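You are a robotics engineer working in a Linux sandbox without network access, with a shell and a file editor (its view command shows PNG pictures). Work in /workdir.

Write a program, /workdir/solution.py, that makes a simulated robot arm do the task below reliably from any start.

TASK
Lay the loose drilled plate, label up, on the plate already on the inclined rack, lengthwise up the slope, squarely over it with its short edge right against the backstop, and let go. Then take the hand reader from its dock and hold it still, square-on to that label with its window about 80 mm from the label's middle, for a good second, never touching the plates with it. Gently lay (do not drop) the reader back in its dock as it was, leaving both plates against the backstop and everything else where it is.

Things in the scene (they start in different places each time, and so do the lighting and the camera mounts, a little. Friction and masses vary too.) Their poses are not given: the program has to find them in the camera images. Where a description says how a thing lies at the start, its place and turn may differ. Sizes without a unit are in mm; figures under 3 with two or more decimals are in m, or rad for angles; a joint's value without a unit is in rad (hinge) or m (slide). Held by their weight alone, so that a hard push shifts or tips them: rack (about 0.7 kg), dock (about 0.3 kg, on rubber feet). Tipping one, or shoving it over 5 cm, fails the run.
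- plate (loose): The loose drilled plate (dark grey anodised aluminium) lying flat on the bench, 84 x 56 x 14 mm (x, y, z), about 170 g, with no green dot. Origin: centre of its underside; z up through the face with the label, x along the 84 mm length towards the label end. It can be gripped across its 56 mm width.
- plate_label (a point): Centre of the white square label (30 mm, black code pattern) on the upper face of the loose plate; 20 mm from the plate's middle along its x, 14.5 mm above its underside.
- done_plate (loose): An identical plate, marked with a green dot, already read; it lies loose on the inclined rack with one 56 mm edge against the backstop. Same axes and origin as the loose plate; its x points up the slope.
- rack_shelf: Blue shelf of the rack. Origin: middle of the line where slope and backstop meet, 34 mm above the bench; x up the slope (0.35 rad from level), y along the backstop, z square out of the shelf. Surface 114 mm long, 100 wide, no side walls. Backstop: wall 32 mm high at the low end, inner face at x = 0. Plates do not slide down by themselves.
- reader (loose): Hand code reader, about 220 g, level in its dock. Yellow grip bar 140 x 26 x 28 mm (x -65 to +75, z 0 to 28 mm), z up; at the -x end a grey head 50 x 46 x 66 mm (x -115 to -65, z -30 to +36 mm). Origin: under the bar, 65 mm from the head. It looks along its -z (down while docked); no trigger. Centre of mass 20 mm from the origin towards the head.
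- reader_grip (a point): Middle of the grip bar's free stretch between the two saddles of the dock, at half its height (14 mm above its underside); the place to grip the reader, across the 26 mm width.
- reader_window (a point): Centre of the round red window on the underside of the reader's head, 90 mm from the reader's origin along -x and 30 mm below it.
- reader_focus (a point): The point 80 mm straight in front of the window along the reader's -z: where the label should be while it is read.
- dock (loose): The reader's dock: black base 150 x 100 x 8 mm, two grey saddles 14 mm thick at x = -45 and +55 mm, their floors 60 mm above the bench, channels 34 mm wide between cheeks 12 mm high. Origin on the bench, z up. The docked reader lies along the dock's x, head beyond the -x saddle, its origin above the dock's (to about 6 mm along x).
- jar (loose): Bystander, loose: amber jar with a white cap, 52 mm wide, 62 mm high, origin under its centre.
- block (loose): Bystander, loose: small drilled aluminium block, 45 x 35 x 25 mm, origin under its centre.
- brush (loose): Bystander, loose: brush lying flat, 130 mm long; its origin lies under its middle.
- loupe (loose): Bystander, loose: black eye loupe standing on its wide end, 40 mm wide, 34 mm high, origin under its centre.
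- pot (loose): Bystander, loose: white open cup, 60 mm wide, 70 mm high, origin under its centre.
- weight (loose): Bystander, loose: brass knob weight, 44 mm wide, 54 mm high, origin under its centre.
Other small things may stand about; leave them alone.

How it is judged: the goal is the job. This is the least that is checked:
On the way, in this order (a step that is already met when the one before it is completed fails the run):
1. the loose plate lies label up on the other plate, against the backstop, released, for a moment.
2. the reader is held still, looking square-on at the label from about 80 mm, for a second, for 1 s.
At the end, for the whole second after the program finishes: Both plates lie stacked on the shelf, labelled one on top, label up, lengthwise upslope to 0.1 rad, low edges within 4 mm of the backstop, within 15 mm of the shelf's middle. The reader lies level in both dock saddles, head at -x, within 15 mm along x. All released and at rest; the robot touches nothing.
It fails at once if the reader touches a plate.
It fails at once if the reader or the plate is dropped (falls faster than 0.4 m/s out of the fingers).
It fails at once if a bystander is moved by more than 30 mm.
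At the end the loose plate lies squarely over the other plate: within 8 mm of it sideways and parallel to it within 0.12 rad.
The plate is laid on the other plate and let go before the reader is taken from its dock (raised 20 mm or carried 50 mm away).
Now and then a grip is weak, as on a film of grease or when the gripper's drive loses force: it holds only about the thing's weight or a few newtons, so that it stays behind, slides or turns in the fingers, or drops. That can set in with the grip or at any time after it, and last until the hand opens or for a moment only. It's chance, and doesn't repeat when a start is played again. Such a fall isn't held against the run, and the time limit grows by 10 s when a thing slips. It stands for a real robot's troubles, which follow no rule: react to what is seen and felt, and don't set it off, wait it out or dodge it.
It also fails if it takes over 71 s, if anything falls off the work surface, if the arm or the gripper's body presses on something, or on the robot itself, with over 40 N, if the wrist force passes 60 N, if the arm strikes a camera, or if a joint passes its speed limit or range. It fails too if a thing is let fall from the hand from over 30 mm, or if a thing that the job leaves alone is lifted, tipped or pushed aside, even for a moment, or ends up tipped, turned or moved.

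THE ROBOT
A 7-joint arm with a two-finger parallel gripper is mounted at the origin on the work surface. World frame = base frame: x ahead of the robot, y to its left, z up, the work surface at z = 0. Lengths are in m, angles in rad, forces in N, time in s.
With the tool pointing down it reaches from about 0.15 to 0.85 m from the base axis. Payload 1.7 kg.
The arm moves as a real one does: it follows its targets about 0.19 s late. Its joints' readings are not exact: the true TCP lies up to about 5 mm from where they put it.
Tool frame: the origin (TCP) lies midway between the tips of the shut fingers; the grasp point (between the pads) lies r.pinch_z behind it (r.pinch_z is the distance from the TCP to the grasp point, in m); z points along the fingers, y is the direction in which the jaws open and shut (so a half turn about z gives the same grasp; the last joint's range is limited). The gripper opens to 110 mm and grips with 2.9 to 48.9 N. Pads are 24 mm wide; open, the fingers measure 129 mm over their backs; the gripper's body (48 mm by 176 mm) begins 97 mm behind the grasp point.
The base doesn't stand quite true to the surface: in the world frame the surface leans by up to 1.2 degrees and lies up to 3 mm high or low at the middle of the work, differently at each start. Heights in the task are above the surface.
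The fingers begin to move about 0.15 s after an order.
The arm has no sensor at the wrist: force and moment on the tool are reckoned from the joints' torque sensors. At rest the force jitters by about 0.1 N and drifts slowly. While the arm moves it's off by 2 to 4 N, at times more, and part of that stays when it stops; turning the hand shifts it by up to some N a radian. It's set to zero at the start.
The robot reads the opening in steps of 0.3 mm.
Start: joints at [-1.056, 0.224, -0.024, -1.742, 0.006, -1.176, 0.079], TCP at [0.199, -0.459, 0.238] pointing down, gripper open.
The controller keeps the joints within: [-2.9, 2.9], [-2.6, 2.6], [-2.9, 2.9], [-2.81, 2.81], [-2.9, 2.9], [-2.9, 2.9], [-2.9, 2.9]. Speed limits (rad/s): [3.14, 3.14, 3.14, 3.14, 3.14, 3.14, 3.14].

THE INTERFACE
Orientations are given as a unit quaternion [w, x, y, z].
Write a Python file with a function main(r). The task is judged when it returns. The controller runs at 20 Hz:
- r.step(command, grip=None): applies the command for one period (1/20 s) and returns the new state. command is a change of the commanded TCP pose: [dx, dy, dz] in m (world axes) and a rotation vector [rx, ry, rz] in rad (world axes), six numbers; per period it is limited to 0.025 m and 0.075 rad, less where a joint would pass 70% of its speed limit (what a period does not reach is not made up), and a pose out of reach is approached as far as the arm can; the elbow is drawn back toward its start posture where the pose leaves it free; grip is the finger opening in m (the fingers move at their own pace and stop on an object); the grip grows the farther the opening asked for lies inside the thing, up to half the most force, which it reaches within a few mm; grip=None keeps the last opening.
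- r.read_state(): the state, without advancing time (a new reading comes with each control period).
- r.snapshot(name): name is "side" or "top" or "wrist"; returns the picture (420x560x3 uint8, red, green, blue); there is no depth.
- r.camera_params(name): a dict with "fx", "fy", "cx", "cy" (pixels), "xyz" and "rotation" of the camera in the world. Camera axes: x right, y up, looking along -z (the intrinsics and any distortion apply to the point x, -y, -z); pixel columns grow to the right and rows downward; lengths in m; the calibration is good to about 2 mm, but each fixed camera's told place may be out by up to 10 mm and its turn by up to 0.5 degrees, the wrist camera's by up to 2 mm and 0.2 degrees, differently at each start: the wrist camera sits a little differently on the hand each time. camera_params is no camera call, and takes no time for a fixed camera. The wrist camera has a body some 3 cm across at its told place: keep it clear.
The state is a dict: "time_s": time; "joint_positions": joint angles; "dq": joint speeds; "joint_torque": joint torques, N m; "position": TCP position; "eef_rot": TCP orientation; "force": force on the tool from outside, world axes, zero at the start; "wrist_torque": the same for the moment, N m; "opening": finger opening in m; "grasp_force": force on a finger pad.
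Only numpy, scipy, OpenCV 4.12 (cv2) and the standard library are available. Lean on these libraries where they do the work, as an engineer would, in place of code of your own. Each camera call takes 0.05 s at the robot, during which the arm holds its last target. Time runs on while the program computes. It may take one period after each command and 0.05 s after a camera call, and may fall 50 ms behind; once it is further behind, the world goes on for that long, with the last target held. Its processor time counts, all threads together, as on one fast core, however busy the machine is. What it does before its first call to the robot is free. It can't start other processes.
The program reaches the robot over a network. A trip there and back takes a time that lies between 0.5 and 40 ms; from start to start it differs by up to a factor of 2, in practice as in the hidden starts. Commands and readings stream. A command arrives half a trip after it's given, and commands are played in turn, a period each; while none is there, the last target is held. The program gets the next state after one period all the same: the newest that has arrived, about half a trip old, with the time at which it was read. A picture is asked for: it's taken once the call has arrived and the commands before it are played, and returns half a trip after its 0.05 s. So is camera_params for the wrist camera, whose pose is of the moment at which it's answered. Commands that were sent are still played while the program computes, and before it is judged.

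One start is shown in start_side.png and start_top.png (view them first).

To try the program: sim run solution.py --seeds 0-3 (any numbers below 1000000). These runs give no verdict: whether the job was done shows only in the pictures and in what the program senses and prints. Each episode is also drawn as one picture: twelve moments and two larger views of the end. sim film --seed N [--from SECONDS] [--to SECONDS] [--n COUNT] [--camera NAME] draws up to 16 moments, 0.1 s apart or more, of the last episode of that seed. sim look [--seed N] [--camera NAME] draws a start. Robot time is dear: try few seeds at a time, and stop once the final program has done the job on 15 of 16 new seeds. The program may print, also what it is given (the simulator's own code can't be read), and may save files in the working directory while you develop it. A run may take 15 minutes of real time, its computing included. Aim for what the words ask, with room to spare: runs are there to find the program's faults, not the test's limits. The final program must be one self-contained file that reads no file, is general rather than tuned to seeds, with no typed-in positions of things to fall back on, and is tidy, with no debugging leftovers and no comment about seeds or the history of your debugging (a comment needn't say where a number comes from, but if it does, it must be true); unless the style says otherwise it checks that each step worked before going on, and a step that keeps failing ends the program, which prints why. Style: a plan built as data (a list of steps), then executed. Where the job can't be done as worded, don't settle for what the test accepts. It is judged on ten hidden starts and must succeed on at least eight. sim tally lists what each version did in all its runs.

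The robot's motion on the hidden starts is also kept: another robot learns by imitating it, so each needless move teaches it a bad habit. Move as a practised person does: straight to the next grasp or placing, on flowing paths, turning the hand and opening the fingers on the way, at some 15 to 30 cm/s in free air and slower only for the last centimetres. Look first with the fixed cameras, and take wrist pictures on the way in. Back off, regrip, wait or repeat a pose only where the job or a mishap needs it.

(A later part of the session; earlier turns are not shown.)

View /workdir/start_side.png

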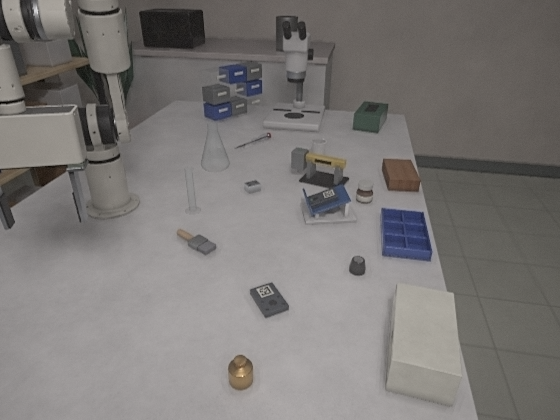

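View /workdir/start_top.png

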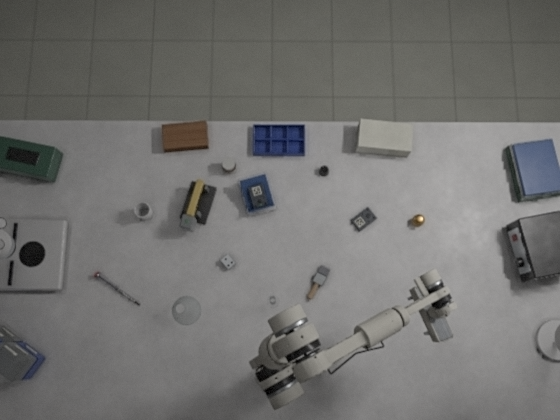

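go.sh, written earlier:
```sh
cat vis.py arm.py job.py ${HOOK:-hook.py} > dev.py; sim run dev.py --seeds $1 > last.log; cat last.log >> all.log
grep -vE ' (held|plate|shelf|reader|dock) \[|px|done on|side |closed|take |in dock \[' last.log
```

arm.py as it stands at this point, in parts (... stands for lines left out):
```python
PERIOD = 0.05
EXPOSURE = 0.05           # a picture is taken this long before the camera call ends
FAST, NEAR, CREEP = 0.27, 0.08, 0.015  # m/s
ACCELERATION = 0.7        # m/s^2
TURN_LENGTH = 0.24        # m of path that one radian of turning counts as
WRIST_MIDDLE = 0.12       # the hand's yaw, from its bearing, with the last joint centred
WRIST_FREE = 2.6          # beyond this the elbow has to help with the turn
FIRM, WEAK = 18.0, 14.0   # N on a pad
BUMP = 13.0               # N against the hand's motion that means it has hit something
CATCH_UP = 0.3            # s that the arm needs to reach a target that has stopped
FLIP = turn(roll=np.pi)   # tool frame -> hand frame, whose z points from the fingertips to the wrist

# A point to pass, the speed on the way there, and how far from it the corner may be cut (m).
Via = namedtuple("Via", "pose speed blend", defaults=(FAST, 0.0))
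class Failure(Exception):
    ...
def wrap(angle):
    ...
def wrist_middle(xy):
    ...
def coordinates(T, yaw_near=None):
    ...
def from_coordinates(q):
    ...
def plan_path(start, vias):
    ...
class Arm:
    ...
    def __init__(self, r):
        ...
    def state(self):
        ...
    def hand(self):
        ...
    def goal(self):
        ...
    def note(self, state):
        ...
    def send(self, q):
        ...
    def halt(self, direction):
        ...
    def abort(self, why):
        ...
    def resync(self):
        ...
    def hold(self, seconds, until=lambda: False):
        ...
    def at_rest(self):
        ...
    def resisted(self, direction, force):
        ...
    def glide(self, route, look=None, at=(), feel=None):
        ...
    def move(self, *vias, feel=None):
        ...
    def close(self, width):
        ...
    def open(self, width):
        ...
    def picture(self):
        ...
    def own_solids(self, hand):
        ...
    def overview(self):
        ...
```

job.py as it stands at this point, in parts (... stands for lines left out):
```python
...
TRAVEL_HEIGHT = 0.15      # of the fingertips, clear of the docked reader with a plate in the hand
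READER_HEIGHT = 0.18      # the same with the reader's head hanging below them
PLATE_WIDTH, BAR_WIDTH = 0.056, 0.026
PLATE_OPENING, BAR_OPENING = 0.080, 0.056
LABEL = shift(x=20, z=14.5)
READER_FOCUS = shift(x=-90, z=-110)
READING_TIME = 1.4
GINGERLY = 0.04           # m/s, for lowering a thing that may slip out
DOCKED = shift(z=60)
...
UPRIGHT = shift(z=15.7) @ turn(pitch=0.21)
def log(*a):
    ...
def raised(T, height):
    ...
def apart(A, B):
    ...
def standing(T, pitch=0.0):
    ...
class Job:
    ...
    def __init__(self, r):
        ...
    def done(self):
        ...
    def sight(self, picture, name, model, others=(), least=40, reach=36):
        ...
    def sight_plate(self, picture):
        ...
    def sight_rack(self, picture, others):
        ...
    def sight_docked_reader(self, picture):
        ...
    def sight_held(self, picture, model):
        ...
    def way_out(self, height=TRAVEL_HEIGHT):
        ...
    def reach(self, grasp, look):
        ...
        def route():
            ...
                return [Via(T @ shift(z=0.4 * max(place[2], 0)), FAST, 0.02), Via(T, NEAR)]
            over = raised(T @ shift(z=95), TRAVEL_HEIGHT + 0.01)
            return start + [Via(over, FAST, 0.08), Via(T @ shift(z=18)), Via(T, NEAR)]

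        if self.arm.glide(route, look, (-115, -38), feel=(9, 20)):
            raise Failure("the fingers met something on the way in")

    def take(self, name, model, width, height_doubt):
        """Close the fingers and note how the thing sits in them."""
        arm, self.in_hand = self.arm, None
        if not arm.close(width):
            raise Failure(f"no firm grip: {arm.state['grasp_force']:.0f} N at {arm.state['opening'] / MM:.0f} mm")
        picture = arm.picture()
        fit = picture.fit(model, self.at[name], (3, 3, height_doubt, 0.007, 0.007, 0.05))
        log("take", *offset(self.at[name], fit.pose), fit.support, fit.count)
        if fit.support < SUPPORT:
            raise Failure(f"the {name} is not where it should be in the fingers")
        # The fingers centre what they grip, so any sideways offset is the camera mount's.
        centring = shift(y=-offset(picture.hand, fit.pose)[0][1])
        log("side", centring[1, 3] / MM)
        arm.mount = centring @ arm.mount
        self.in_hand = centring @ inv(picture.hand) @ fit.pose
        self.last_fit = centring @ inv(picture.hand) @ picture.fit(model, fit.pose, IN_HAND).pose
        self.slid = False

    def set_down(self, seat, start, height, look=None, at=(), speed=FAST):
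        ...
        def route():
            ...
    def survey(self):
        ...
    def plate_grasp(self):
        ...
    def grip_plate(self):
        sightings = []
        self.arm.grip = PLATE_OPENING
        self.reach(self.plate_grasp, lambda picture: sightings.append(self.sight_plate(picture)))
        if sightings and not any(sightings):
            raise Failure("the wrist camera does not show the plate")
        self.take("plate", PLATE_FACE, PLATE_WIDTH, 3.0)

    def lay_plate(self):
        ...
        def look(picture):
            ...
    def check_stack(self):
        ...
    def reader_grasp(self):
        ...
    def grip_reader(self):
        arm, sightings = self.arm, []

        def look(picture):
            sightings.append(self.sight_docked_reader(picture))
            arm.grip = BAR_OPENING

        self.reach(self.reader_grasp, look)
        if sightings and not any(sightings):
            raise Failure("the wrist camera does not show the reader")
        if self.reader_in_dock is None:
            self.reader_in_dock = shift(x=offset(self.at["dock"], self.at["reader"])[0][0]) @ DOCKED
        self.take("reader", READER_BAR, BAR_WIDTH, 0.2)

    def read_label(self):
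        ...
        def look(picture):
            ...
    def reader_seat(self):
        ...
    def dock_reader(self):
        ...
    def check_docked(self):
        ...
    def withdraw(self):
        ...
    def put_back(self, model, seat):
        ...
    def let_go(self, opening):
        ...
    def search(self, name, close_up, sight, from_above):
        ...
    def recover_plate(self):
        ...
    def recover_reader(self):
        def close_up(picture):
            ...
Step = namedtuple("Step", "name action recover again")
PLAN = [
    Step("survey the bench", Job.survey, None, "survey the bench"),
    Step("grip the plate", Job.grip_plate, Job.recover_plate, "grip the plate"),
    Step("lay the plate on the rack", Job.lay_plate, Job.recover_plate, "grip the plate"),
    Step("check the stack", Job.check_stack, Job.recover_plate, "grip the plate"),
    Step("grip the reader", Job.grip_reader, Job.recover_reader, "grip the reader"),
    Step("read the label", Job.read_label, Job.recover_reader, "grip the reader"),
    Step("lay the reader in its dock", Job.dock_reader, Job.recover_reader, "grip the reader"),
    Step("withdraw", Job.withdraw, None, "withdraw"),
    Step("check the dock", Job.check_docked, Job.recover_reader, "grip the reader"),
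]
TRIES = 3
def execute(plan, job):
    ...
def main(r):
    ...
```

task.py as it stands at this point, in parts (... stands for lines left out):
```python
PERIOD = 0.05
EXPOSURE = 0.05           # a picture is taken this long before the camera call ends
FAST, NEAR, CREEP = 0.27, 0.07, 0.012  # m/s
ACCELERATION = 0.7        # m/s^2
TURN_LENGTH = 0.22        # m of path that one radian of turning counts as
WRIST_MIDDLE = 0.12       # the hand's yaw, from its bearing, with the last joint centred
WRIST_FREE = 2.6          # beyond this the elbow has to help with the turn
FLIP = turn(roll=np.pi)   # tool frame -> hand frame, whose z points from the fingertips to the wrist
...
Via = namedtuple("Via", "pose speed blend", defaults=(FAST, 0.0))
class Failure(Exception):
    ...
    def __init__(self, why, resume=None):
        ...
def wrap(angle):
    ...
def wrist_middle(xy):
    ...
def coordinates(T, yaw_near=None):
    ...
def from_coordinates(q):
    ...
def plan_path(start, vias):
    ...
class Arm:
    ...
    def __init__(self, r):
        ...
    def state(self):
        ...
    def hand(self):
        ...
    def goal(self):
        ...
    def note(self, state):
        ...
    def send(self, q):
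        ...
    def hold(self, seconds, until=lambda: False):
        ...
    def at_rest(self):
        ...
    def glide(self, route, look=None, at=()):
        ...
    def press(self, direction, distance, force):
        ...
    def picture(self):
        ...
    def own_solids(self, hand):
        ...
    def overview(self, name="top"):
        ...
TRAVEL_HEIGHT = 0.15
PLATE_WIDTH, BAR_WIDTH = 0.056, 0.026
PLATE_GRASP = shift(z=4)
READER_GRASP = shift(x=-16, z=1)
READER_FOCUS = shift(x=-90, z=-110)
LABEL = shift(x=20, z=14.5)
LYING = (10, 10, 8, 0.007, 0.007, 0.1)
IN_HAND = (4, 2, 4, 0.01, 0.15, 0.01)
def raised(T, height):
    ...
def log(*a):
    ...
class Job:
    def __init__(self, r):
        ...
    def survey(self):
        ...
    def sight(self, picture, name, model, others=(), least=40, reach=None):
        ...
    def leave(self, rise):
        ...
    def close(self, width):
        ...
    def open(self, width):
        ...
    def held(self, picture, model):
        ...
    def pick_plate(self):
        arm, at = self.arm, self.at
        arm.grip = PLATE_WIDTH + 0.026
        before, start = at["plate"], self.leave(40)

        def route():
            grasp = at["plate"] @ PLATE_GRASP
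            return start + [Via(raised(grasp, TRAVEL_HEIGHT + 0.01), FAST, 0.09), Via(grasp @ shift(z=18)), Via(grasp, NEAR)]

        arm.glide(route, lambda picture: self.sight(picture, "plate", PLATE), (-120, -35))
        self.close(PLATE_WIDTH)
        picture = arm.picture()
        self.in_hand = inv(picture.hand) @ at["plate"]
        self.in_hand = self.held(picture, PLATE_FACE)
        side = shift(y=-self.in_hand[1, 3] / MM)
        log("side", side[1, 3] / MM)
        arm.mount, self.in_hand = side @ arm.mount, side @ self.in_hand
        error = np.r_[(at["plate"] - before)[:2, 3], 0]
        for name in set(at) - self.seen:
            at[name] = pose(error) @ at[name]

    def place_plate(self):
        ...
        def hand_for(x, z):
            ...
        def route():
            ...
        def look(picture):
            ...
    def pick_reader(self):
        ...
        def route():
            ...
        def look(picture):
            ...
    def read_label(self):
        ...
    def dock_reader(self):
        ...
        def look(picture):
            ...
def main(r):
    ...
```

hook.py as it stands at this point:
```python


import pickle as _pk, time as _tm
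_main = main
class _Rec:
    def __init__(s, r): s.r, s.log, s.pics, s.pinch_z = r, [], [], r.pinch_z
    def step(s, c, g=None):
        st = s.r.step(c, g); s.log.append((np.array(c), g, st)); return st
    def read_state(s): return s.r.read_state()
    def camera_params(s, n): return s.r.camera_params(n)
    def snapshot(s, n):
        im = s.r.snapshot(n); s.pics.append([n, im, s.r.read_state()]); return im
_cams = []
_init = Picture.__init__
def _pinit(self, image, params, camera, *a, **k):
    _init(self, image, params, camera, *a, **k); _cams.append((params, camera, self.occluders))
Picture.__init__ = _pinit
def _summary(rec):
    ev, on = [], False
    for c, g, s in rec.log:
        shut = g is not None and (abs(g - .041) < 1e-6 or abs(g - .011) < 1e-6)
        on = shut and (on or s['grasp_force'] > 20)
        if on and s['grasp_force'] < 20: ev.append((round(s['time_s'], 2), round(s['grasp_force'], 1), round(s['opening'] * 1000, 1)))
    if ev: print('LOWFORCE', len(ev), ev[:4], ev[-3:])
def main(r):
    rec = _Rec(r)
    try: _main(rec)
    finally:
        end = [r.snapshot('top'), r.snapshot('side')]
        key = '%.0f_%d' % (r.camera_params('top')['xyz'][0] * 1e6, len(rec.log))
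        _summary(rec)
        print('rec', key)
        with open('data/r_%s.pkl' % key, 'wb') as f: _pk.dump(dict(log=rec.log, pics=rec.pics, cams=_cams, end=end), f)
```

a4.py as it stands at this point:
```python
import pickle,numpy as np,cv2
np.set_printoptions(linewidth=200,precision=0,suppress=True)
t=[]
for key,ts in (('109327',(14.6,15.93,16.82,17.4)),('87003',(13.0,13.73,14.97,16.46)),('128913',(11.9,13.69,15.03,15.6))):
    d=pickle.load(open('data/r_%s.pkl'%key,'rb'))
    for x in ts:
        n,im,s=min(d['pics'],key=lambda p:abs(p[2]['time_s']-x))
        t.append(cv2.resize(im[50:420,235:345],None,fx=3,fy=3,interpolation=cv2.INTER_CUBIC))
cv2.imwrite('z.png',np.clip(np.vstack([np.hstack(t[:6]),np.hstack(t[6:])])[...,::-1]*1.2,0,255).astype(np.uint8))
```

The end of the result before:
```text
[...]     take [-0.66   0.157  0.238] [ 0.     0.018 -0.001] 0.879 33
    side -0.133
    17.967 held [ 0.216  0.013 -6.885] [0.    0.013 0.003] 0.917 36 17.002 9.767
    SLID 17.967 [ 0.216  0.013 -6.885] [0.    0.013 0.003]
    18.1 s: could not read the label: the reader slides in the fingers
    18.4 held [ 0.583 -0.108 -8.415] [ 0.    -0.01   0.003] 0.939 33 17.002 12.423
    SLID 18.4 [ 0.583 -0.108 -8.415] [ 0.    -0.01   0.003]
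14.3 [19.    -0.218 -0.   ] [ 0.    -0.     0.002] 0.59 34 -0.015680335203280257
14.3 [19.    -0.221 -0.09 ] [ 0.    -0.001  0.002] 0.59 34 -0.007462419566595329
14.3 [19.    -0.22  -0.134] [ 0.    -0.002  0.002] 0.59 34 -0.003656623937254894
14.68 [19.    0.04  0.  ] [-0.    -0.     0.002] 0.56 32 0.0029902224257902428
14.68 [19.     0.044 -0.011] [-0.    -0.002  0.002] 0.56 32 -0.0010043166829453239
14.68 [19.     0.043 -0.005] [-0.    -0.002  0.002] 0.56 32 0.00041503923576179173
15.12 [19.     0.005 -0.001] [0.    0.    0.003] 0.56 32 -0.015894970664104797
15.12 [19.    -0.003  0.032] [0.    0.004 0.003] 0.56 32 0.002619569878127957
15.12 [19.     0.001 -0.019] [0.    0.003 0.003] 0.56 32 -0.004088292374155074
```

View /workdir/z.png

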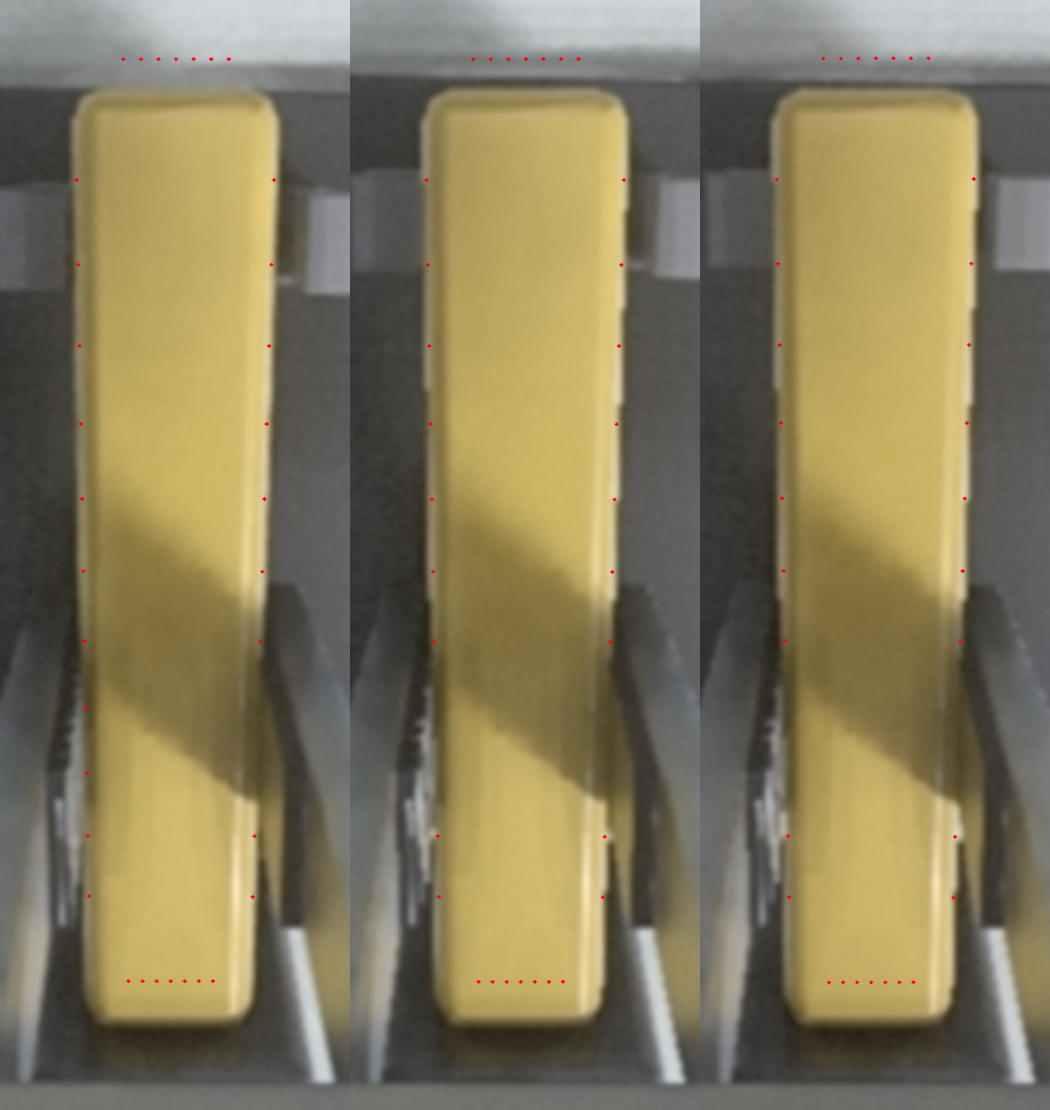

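```bash
cd /workdir; python3 - <<'E'
def rep(s,a,b):
    assert a in s,a
    return s.replace(a,b)
s=open('arm.py').read()
s=rep(s,"FIRM, WEAK = 18.0, 14.0 ","FIRM, WEAK = 21.5, 20.0 ")
open('arm.py','w').write(s)
s=open('job.py').read()
s=rep(s,", width, height_doubt)",", width)")
s=rep(s,"fit = picture.fit(model, self.at[name], (3, 3, height_doubt, 0.007, 0.007, 0.05))","start = picture.search(model, [self.at[name] @ shift(z=z) for z in (-5, -2.5, 0, 2.5, 5)], 6, 2, 2)[1]\n        fit = picture.fit(model, self.at[name] if start is None else start, GRIPPED, reaches=(8, 5, 3, 2), prior=self.at[name])")
s=rep(s,"picture.fit(model, fit.pose, IN_HAND).pose\n        self.slid = False","picture.fit(model, fit.pose, IN_HAND).pose\n        self.at[name], self.slid = picture.hand @ self.in_hand, False")
s=rep(s,"PLATE_WIDTH, 3.0)","PLATE_WIDTH)")
s=rep(s,'''        self.take("reader", READER_BAR, BAR_WIDTH, 0.2)
''','''        docked = abs(offset(self.reader_seat(), self.at["reader"])[0][2]) < 0.1
        self.take("reader", READER_BAR, BAR_WIDTH)
        if docked:
            # The saddles are at the height at which the reader was gripped.
            self.at["dock"] = self.at["dock"] @ shift(z=offset(self.reader_seat(), self.at["reader"])[0][2])
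''')
open('job.py','w').write(s)
s=open('vis.py').read()
s=rep(s,"IN_HAND =","GRIPPED = (4, 3, 4, 0.007, 0.007, 0.05)\nIN_HAND =")
open('vis.py','w').write(s)
s=open('hook.py').read()
s=rep(s,"        st = s.r.step(c, g);",'''        if not hasattr(s, 'n'): s.n = 0; s.when = WHEN[int(s.r.camera_params('top')['xyz'][0] * 1e6) % len(WHEN)]
        if g is not None and abs(g - SHUT) < 1e-6 and (s.n or s.log[-1][2]['grasp_force'] > 20):
            s.n += 1
            if s.n == s.when: print('INJECT', s.log[-1][2]['time_s'], s.log[-1][2]['position'])
            if s.when <= s.n < s.when + 4: g = SHUT + 0.018
        st = s.r.step(c, g);''')
open('hook_p.py','w').write("SHUT=.041; WHEN=[22,30,38,46]\n"+s)
open('hook_r.py','w').write("SHUT=.011; WHEN=[14,19,24]\n"+s)
E
HOOK=hook_p.py bash go.sh 10,11,100,101; grep FOUND last.log; HOOK=hook_r.py bash go.sh 102,103,104,106;  grep FOUND last.log
```

```text
seed 10: ran (26.02 s, 0.61 s of it while the program computed)
  peaks (forces smoothed over 0.04 s; joint_speed as a share of its limit): {'wrist_N': 13.42, 'joint_speed': 0.3}
  printed:
    INJECT 6.8417 [0.58130228 0.18811094 0.15379449]
    7.3 s: could not lay the plate on the rack: it slipped out of the fingers
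    touch 13.775 True [ 1.031 -0.178 -0.566] [-0.    -0.003 -0.   ]
    stop 14.525 False [-0.304 -0.424 14.051] [-0.001 -0.003  0.   ]
    STACK [ 0.347 -0.014  0.792] [ 0.001  0.002 -0.011]
    READ 19.358 [ 0.304 -0.303  0.552] [ 0.    -0.    -0.001]
    touch 23.058 True [ 0.2   -0.466 -0.015] [-0.001 -0.001  0.   ]
    DOCKED [ 4.193 -0.729  0.   ] [-0.     0.    -0.009]
    Done: the plate is stacked and read, and the reader is back in its dock.
    rec 170289_437
seed 11: ran (31.77 s, 0.93 s of it while the program computed)
  peaks (forces smoothed over 0.04 s; joint_speed as a share of its limit): {'wrist_N': 11.85, 'joint_speed': 0.53}
  printed:
    INJECT 5.6 [0.42881674 0.15304298 0.14294138]
    6.1 s: could not lay the plate on the rack: it slipped out of the fingers
    9.4 s: could not lay the plate on the rack: the grip has gone weak
    put back 0.236
    touch 14.3 True [ 0.945 -1.188 -1.473] [0.001 0.    0.004]
    stop 15.05 False [-0.624 -0.916 13.642] [0.001 0.    0.003]
    STACK [-0.469 -0.986 -0.343] [ 0.005  0.007 -0.001]
    READ 23.45 [ 0.771 -2.208  0.372] [0.001 0.001 0.004]
    touch 28.892 True [ 0.538 -1.037 -0.045] [0.    0.    0.004]
    DOCKED [ 2.224 -2.598  0.   ] [0. 0. 0.]
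    Done: the plate is stacked and read, and the reader is back in its dock.
    LOWFORCE 6 [(9.4, 19.2, 55.9), (9.45, 13.9, 55.9), (9.5, 12.9, 55.9), (9.55, 12.5, 55.9)] [(9.55, 12.5, 55.9), (9.6, 12.6, 55.9), (9.65, 12.9, 55.9)]
    rec 92137_541
seed 100: ran (31.68 s, 0.61 s of it while the program computed)
  peaks (forces smoothed over 0.04 s; joint_speed as a share of its limit): {'wrist_N': 9.37, 'joint_speed': 0.33}
  printed:
    INJECT 6.95 [ 0.51860499 -0.35174454  0.1532608 ]
    7.5 s: could not lay the plate on the rack: it slipped out of the fingers
    touch 12.5 True [ 0.605 -0.398  0.723] [-0.    -0.001 -0.001]
    stop 13.2 False [ 0.118 -0.133 15.182] [-0.    -0.002  0.001]
    STACK [0.63  0.563 1.183] [0.    0.008 0.003]
    READ 22.525 [-0.331  0.877 -0.08 ] [0.001 0.    0.001]
    touch 28.775 False [-0.201 -0.327 -3.456] [-0.    -0.001  0.   ]
    DOCKED [2.28  0.793 0.   ] [ 0.    -0.     0.004]
    Done: the plate is stacked and read, and the reader is back in its dock.
    rec 154447_549
seed 101: ran (30.8 s, 0.76 s of it while the program computed)
  peaks (forces smoothed over 0.04 s; joint_speed as a share of its limit): {'wrist_N': 13.58, 'joint_speed': 0.43}
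  printed:
    INJECT 6.4833 [0.62220354 0.04297571 0.15350636]
    7.0 s: could not lay the plate on the rack: it slipped out of the fingers
    touch 13.908 True [ 0.863 -0.759 -0.072] [-0.001 -0.002  0.   ]
    stop 14.658 False [-0.823 -0.128 14.13 ] [ 0.    -0.001  0.001]
    STACK [-0.476  0.126  0.057] [ 0.007  0.004 -0.003]
    17.3 s: could not grip the reader: the wrist camera does not show the reader
    close up 0.8610775 0.769 78
    20.2 s: could not read the label: the grip has gone weak
    put back -0.387
    close up 0.9637109 0.983 58
    READ 24.208 [0.019 0.25  0.204] [-0.     0.001 -0.   ]
    touch 27.908 True [ 0.778 -0.27   2.769] [-0.    -0.002  0.   ]
    DOCKED [-9.32 -0.19 -0.  ] [-0.     0.    -0.001]
    Done: the plate is stacked and read, and the reader is back in its dock.
    LOWFORCE 7 [(20.12, 11.1, 26.1), (20.18, 9.7, 26.1), (20.23, 9.5, 26.1), (20.27, 9.5, 26.1)] [(20.32, 9.5, 26.1), (20.38, 9.5, 26.1), (20.43, 9.5, 26.1)]
    rec 76481_520
seed 10 drawn, picture: /workdir/pics/film_98_10.png
seed 11 drawn, picture: /workdir/pics/film_98_11.png
seed 100 drawn, picture: /workdir/pics/film_98_100.png
seed 101 drawn, picture: /workdir/pics/film_98_101.png
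4 run
    FOUND plate [0.564 0.074 0.002] [-0.378  0.002  0.   ]
    FOUND plate [ 0.389  0.174 -0.008] [ 0.5   -0.001  0.001]
    FOUND plate [ 0.389  0.173 -0.007] [ 0.499 -0.003  0.   ]
    FOUND plate [ 0.494 -0.399  0.064] [-0.122  0.004  0.   ]
    FOUND plate [ 0.513  0.071 -0.005] [-0.099 -0.002 -0.   ]
    FOUND reader [ 0.656 -0.059  0.067] [ 0.22  -0.191 -0.016]
    FOUND reader [ 0.658 -0.059  0.067] [ 0.238 -0.152 -0.015]
seed 102: ran (28.55 s, 0.99 s of it while the program computed)
  peaks (forces smoothed over 0.04 s; joint_speed as a share of its limit): {'wrist_N': 56.39, 'joint_speed': 0.34}
  printed:
    touch 9.225 True [ 1.126 -0.259  1.27 ] [-0.    -0.002 -0.   ]
    stop 9.975 False [-0.676 -0.24  15.822] [-0.    -0.002  0.   ]
    STACK [ 0.1   -0.645  0.551] [-0.002  0.005 -0.004]
    INJECT 14.0 [ 0.51419543 -0.34962317  0.13349576]
    14.2 s: could not read the label: the grip has gone weak
    close up 0.6851016 0.494 83
    close up 0.5011881 0.675 80
    20.6 s: could not grip the reader: the wrist camera does not show the reader
    close up 0.583129 0.906 64
    RESYNC [ -2.151 -10.168   3.054] [-0.011  0.003  0.006]
    22.3 s: could not read the label: the hand bumped into something
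    put back 0.149
    close up 0.80603945 0.967 60
    25.6 s: could not grip the reader: the wrist camera does not show the reader
    close up 0.7333821 0.969 65
    27.1 s: could not read the label: the hand bumped into something
    Giving up: could not read the label in 3 tries
    rec 113662_478
seed 103: ran (28.57 s, 0.34 s of it while the program computed)
  peaks (forces smoothed over 0.04 s; joint_speed as a share of its limit): {'wrist_N': 14.14, 'joint_speed': 0.5}
  printed:
    SLID 6.875 [ 0.309 -0.012 -4.241] [ 0.    -0.011 -0.003]
    touch 8.883 True [0.737 0.255 2.077] [-0.    -0.001  0.001]
    stop 9.583 False [ 0.479 -0.234 16.124] [-0.001 -0.003  0.001]
    STACK [-0.035  0.074  0.455] [ 0.002 -0.001  0.004]
    14.4 s: could not read the label: the grip has gone weak
    put back 0.101
    close up 0.881873 0.923 65
    INJECT 15.925 [0.44974808 0.33540394 0.05252774]
    READ 20.242 [ 0.248  1.286 -0.004] [ 0.001 -0.     0.   ]
    touch 25.683 True [ 0.169  0.031 -0.143] [-0.    -0.001  0.   ]
    DOCKED [-6.32  -0.194  0.   ] [-0.     0.     0.007]
    Done: the plate is stacked and read, and the reader is back in its dock.
    LOWFORCE 7 [(14.31, 12.3, 26.1), (14.36, 8.7, 26.1), (14.41, 8.4, 26.1), (14.46, 8.4, 26.1)] [(14.51, 8.4, 26.1), (14.56, 8.4, 26.1), (14.61, 8.4, 26.1)]
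    rec 103945_499
seed 104: ran (26.47 s, 1.07 s of it while the program computed)
  peaks (forces smoothed over 0.04 s; joint_speed as a share of its limit): {'wrist_N': 16.46, 'joint_speed': 0.47}
  printed:
    touch 8.35 True [ 1.091 -0.26  -1.094] [ 0.001 -0.002 -0.   ]
    stop 9.1 False [-0.725 -0.601 13.895] [-0.    -0.002 -0.001]
    STACK [ 0.443 -0.917  1.062] [0.    0.008 0.004]
    INJECT 14.5333 [ 0.52128862 -0.29218319  0.13991642]
    14.7 s: could not read the label: the grip has gone weak
    close up 0.48864913 0.32 100
    close up 0.4961526 0.54 100
    top 0.49458796
    19.2 s: could not grip the reader: the wrist camera does not show the reader
    close up 0.6872765 0.823 62
    24.1 s: could not grip the reader: the wrist camera does not show the reader
    close up 0.7536562 0.966 58
    25.0 s: could not grip the reader: the hand bumped into something
    Giving up: could not grip the reader in 3 tries
    rec 156103_439
seed 106: ran (28.06 s, 0.9 s of it while the program computed)
  peaks (forces smoothed over 0.04 s; joint_speed as a share of its limit): {'wrist_N': 47.09, 'joint_speed': 0.36}
  printed:
    touch 9.875 True [ 0.76  -0.713 -0.352] [ 0.    -0.002 -0.002]
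    stop 10.625 False [-0.384 -0.255 14.149] [-0.    -0.002  0.   ]
    STACK [-0.258  0.381  0.245] [ 0.001  0.009 -0.003]
    INJECT 16.3917 [0.50816295 0.37665618 0.14421634]
    16.6 s: could not read the label: the grip has gone weak
    close up 0.76591086 0.0 76
    close up 0.4769738 0.654 107
    21.5 s: could not grip the reader: the fingers met something on the way in
    close up 0.8040621 0.74 77
    24.0 s: could not grip the reader: the wrist camera does not show the reader
    close up 0.60551953 0.681 72
    26.6 s: could not grip the reader: the wrist camera does not show the reader
    Giving up: could not grip the reader in 3 tries
    rec 83911_470
seed 102 drawn, picture: /workdir/pics/film_102_102.png
seed 103 drawn, picture: /workdir/pics/film_102_103.png
seed 104 drawn, picture: /workdir/pics/film_102_104.png
seed 106 drawn, picture: /workdir/pics/film_102_106.png
4 run
    FOUND reader [ 0.618 -0.217  0.001] [ 2.931e+00  0.000e+00 -2.000e-03]
    FOUND reader [ 0.615 -0.217 -0.008] [ 2.944e+00 -5.000e-03 -1.000e-03]
    FOUND reader [ 0.609 -0.219 -0.004] [ 3.013e+00 -4.000e-03 -1.000e-03]
    FOUND reader [ 0.612 -0.22  -0.007] [ 3.012 -0.01   0.006]
    FOUND reader [0.467 0.337 0.053] [0.111 0.002 0.   ]
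    FOUND reader [ 0.581 -0.128 -0.006] [ 3.125e+00 -3.000e-03 -0.000e+00]
    FOUND reader [ 0.593 -0.13  -0.006] [ 3.128e+00 -6.000e-03 -1.000e-03]
    FOUND reader [ 0.534  0.17  -0.012] [0.896 0.212 0.098]
    FOUND reader [0.53  0.178 0.009] [0.917 0.105 0.304]
    FOUND reader [0.535 0.176 0.005] [0.896 0.001 0.   ]
```

```bash
cd /workdir; python3 - <<'E'
import pickle,numpy as np,cv2
rows=[]
for k,t0 in (('113662_478',14.3),('156103_439',14.8),('83911_470',16.7),('76481_520',7.1)):
    d=pickle.load(open('data/r_%s.pkl'%k,'rb'))
    P=[p for p in d['pics'] if p[2]['time_s']>t0 and p[0]=='wrist']
    P=P[:3] if k!='76481_520' else [P[0]]+[p for p in P if p[2]['time_s']>16][:2]
    t=[]
    for n,im,s in P:
        im=im.copy(); cv2.putText(im,'%.2f'%s['time_s'],(5,20),0,.7,(255,255,0),2); t.append(im)
    rows.append(np.hstack(t+[cv2.resize(d['end'][1][110:320,170:450],None,fx=2,fy=2)]))
cv2.imwrite('z.png',np.vstack(rows)[...,::-1])
E
awk '/^seed 101: ran/{p=1} /^seed 102: ran/{p=0} p' all.log | sed -n '20,60p' | cut -c1-140
```

View /workdir/z.png

```text
    12.142 held [ 0.135 -0.007  0.223] [ 0.    -0.001 -0.   ] 0.955 88 24.446 0.104
    12.142 shelf [ 3.809 -9.518 -1.709] [ 0.005 -0.002  0.025] 0.887 53
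       done on shelf [42.129  5.993  0.383] [-0.    -0.002 -0.01 ] 0.966 88
    12.425 held [ 0.171 -0.014  0.266] [-0.    -0.001  0.   ] 0.966 88 24.446 0.145
    12.425 shelf [-0.401  2.006  0.679] [ 0.009  0.001 -0.002] 0.973 73
       done on shelf [41.98   4.291  0.48 ] [-0.    -0.001 -0.002] 0.989 88
    13.058 held [0.025 0.023 0.044] [-0.     0.002 -0.   ] 0.966 88 24.446 0.12
    13.058 shelf [-1.274  1.37  -0.729] [-0.006 -0.     0.01 ] 1.0 43
    touch 13.908 True [ 0.863 -0.759 -0.072] [-0.001 -0.002  0.   ]
    stop 14.658 False [-0.823 -0.128 14.13 ] [ 0.    -0.001  0.001]
    15.042 plate [-0.063  0.163  0.344] [ 0.002 -0.003 -0.001] 0.92 88
    15.042 shelf [-0.281 -0.278  0.102] [-0.005 -0.008  0.003] 1.0 62
    STACK [-0.476  0.126  0.057] [ 0.007  0.004 -0.003]
    16.475 reader [-9.569 16.009  1.726] [-0.    -0.     0.226] 0.203 64
    16.908 reader [-18.528   7.54  -17.443] [ 0.002 -0.012  0.356] 0.618 123
    17.3 s: could not grip the reader: the wrist camera does not show the reader
    close up 0.8610775 0.769 78
    17.642 reader [-0.097  0.127 -0.268] [0.001 0.005 0.002] 0.756 78
    17.642 dock [ 3.254 -4.275 -1.263] [-0.002 -0.015  0.026] 0.87 46
       reader in dock [-10.808   9.943   8.329] [ 0.016 -0.183  0.289]
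    FOUND reader [ 0.656 -0.059  0.067] [ 0.22  -0.191 -0.016]
    18.408 reader [-1.043  0.857 -2.174] [0.009 0.046 0.013] 0.821 123
    18.408 dock [0.385 0.12  1.529] [0.    0.002 0.004] 0.948 58
       reader in dock [-12.093  10.517   4.44 ] [ 0.016 -0.138  0.299]
    19.092 reader [ 2.501 -1.262 -0.439] [-0.043  0.005  0.004] 1.0 107
    19.092 dock [ 0.235  0.113 -1.882] [ 0.001  0.006 -0.001] 0.877 65
       reader in dock [-9.913  9.965  6.18 ] [-0.029 -0.145  0.301]
    closed 19.992 0.026 24.404 [-0.002 -0.485  0.714] [-0.001 -0.001  0.   ]
    take [ 0.049 -0.754  2.098] [ 0.001 -0.    -0.001] 0.882 34
    side 0.236
    20.2 s: could not read the label: the grip has gone weak
    20.508 held [0.295 0.11  0.224] [0.    0.007 0.003] 0.861 36 9.487 0.806
    put back -0.387
    close up 0.9637109 0.983 58
    21.242 reader [0.003 0.038 0.016] [ 0.002 -0.001  0.   ] 0.983 58
    21.242 dock [-0.394 -0.27   0.792] [-0.002 -0.003 -0.001] 0.86 57
       reader in dock [-9.773 10.758  8.229] [ 0.013 -0.148  0.307]
    FOUND reader [ 0.658 -0.059  0.067] [ 0.238 -0.152 -0.015]
    closed 22.125 0.026 24.044 [-0.059 -0.285  0.057] [-0. -0.  0.]
    take [0.141 0.065 0.176] [-0.     0.001  0.001] 0.912 34
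    side -0.278
```

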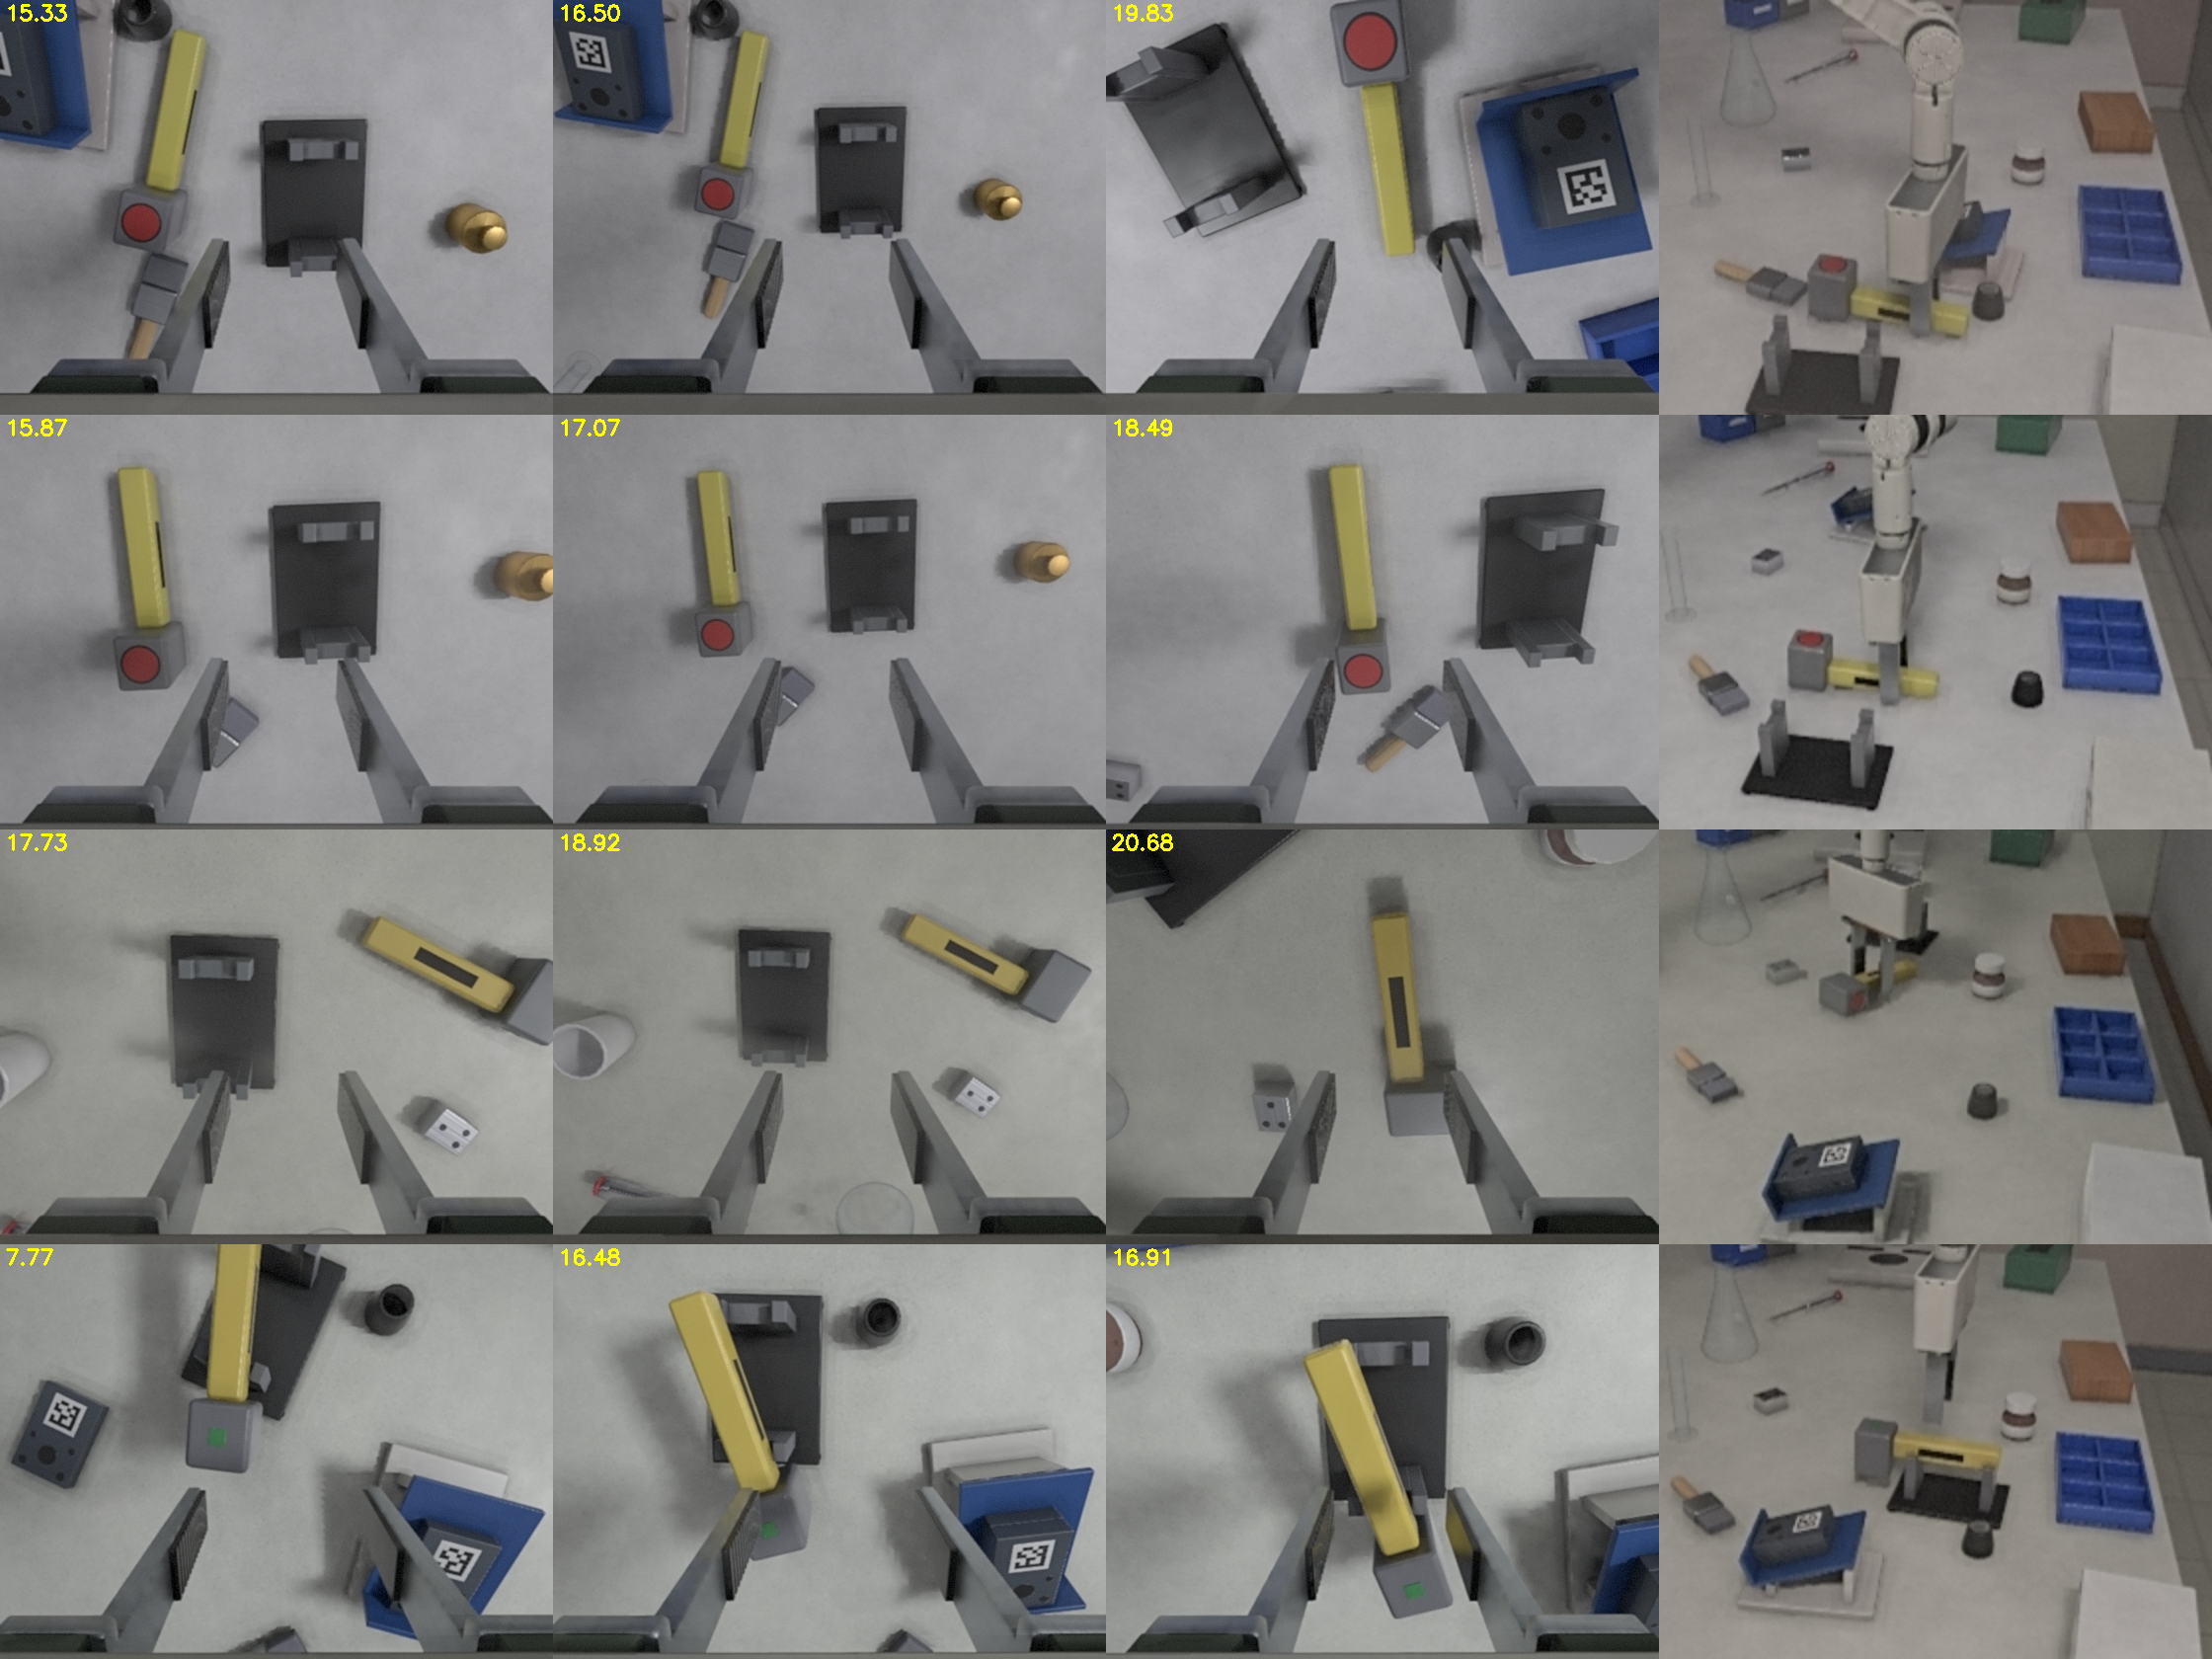

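```bash
cd /workdir; cat > a5.py <<'E'
import pickle,sys,numpy as np,cv2
out=[]
for k in sys.argv[1:]:
    d=pickle.load(open('data/r_%s.pkl'%k,'rb')); L=d['log']
    t=np.array([s['time_s'] for c,g,s in L]); p=np.array([s['position'] for c,g,s in L]); f=np.array([np.linalg.norm(s['force']) for c,g,s in L]); o=np.array([s['opening'] for c,g,s in L])
    v=np.linalg.norm(np.diff(p,axis=0),axis=1)/np.diff(t); im=np.full((330,1800,3),255,np.uint8)
    for y in (0,.1,.2,.3): cv2.line(im,(0,int(320-y*1000)),(1800,int(320-y*1000)),(220,220,220))
    for x in range(30): cv2.putText(im,str(x),(x*62,12),0,.4,(0,0,0))
    for n,_,s in d['pics']: cv2.line(im,(int(s['time_s']*62),20),(int(s['time_s']*62),330),(200,230,200))
    for tt,y,c in ((t[1:],v*1000,(255,0,0)),(t,p[:,2]*1000,(0,0,255)),(t,f*10,(0,160,0)),(t,o*1000,(150,150,150))):
        cv2.polylines(im,[np.c_[tt*62,320-y].astype(np.int32)],False,c,1,cv2.LINE_AA)
    out.append(im)
cv2.imwrite('z.png',np.vstack(out))
E
python3 a5.py 87003_403 131095_339 97518_448 150710_448
```

View /workdir/z.png

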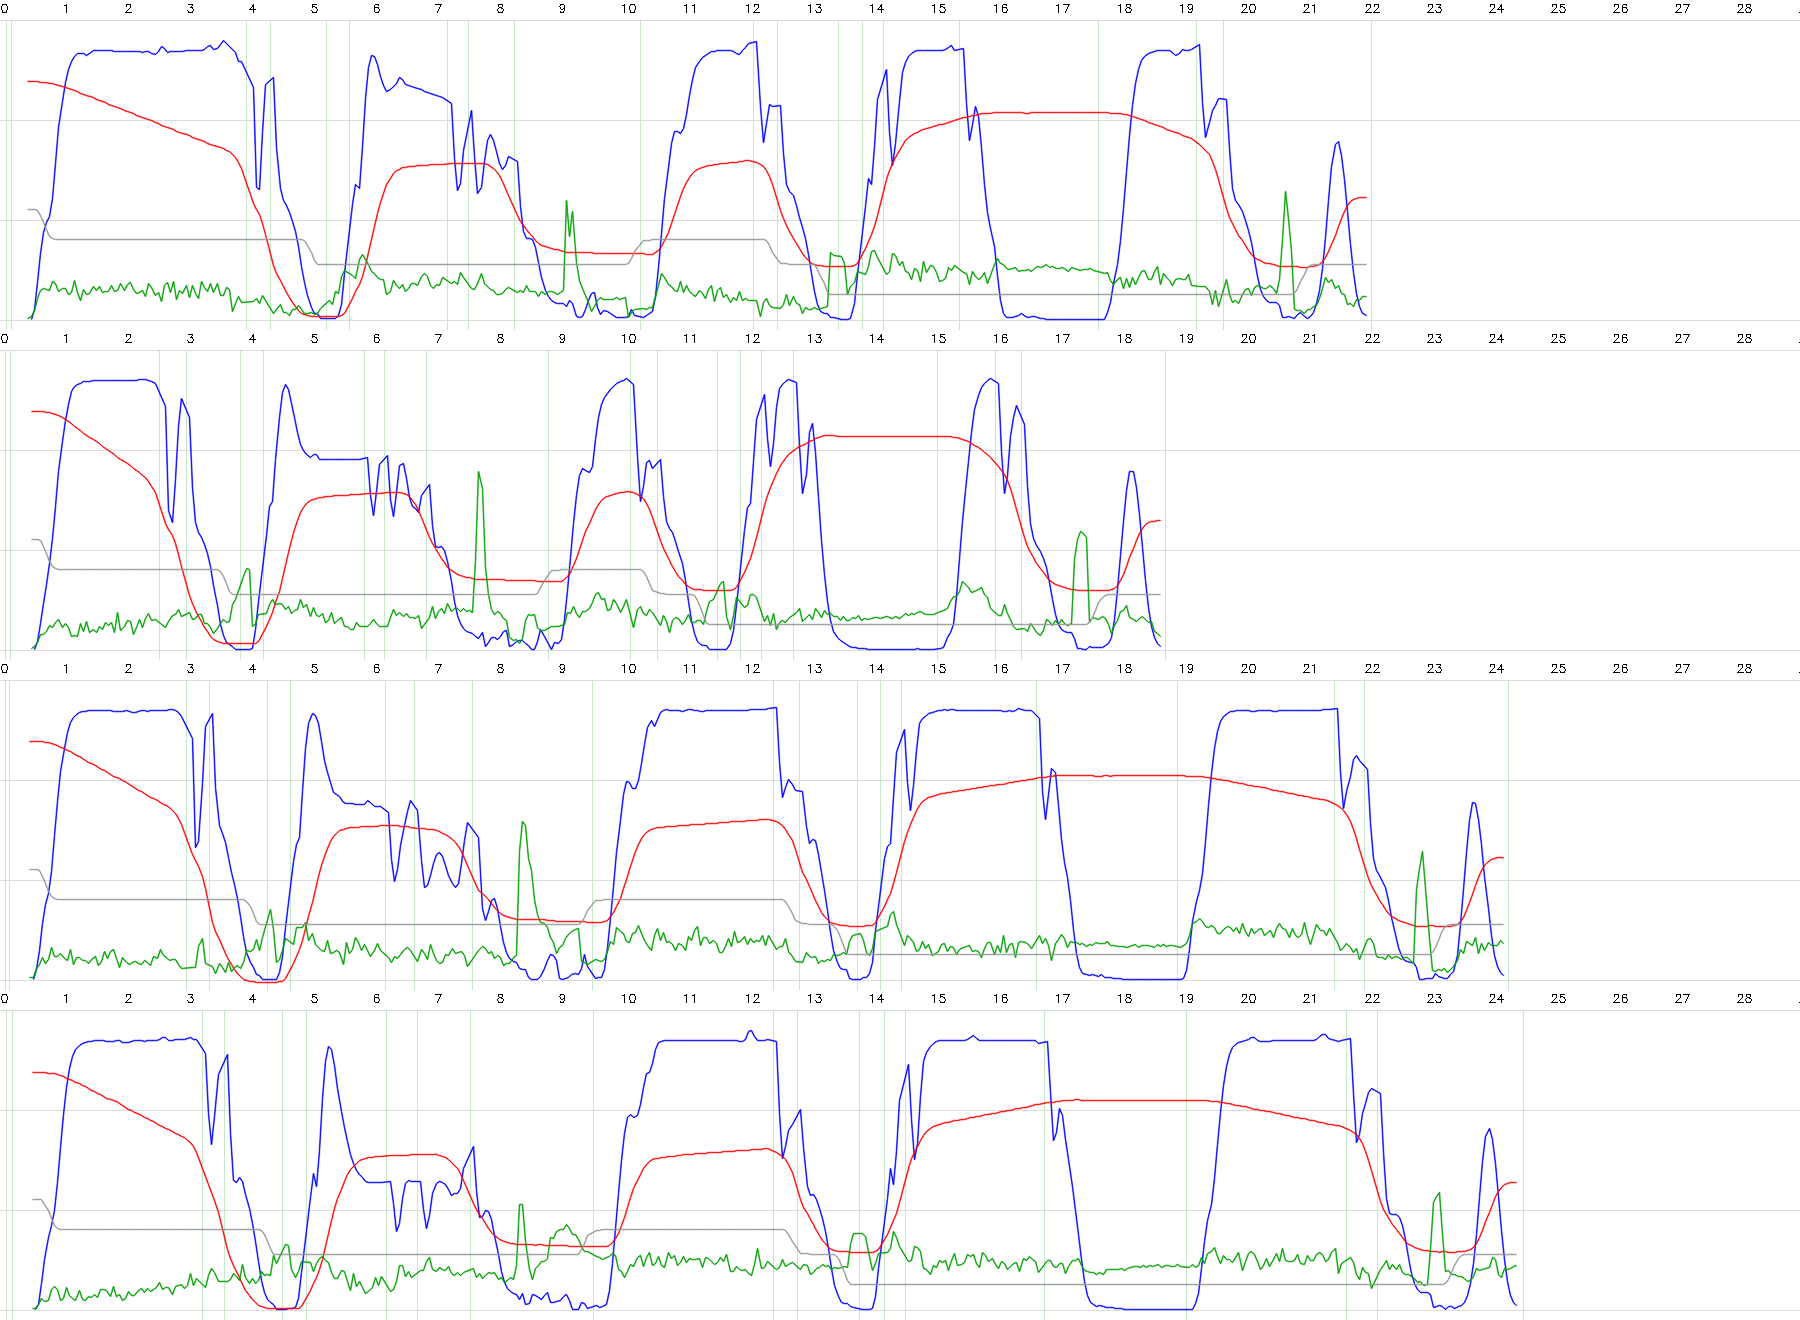

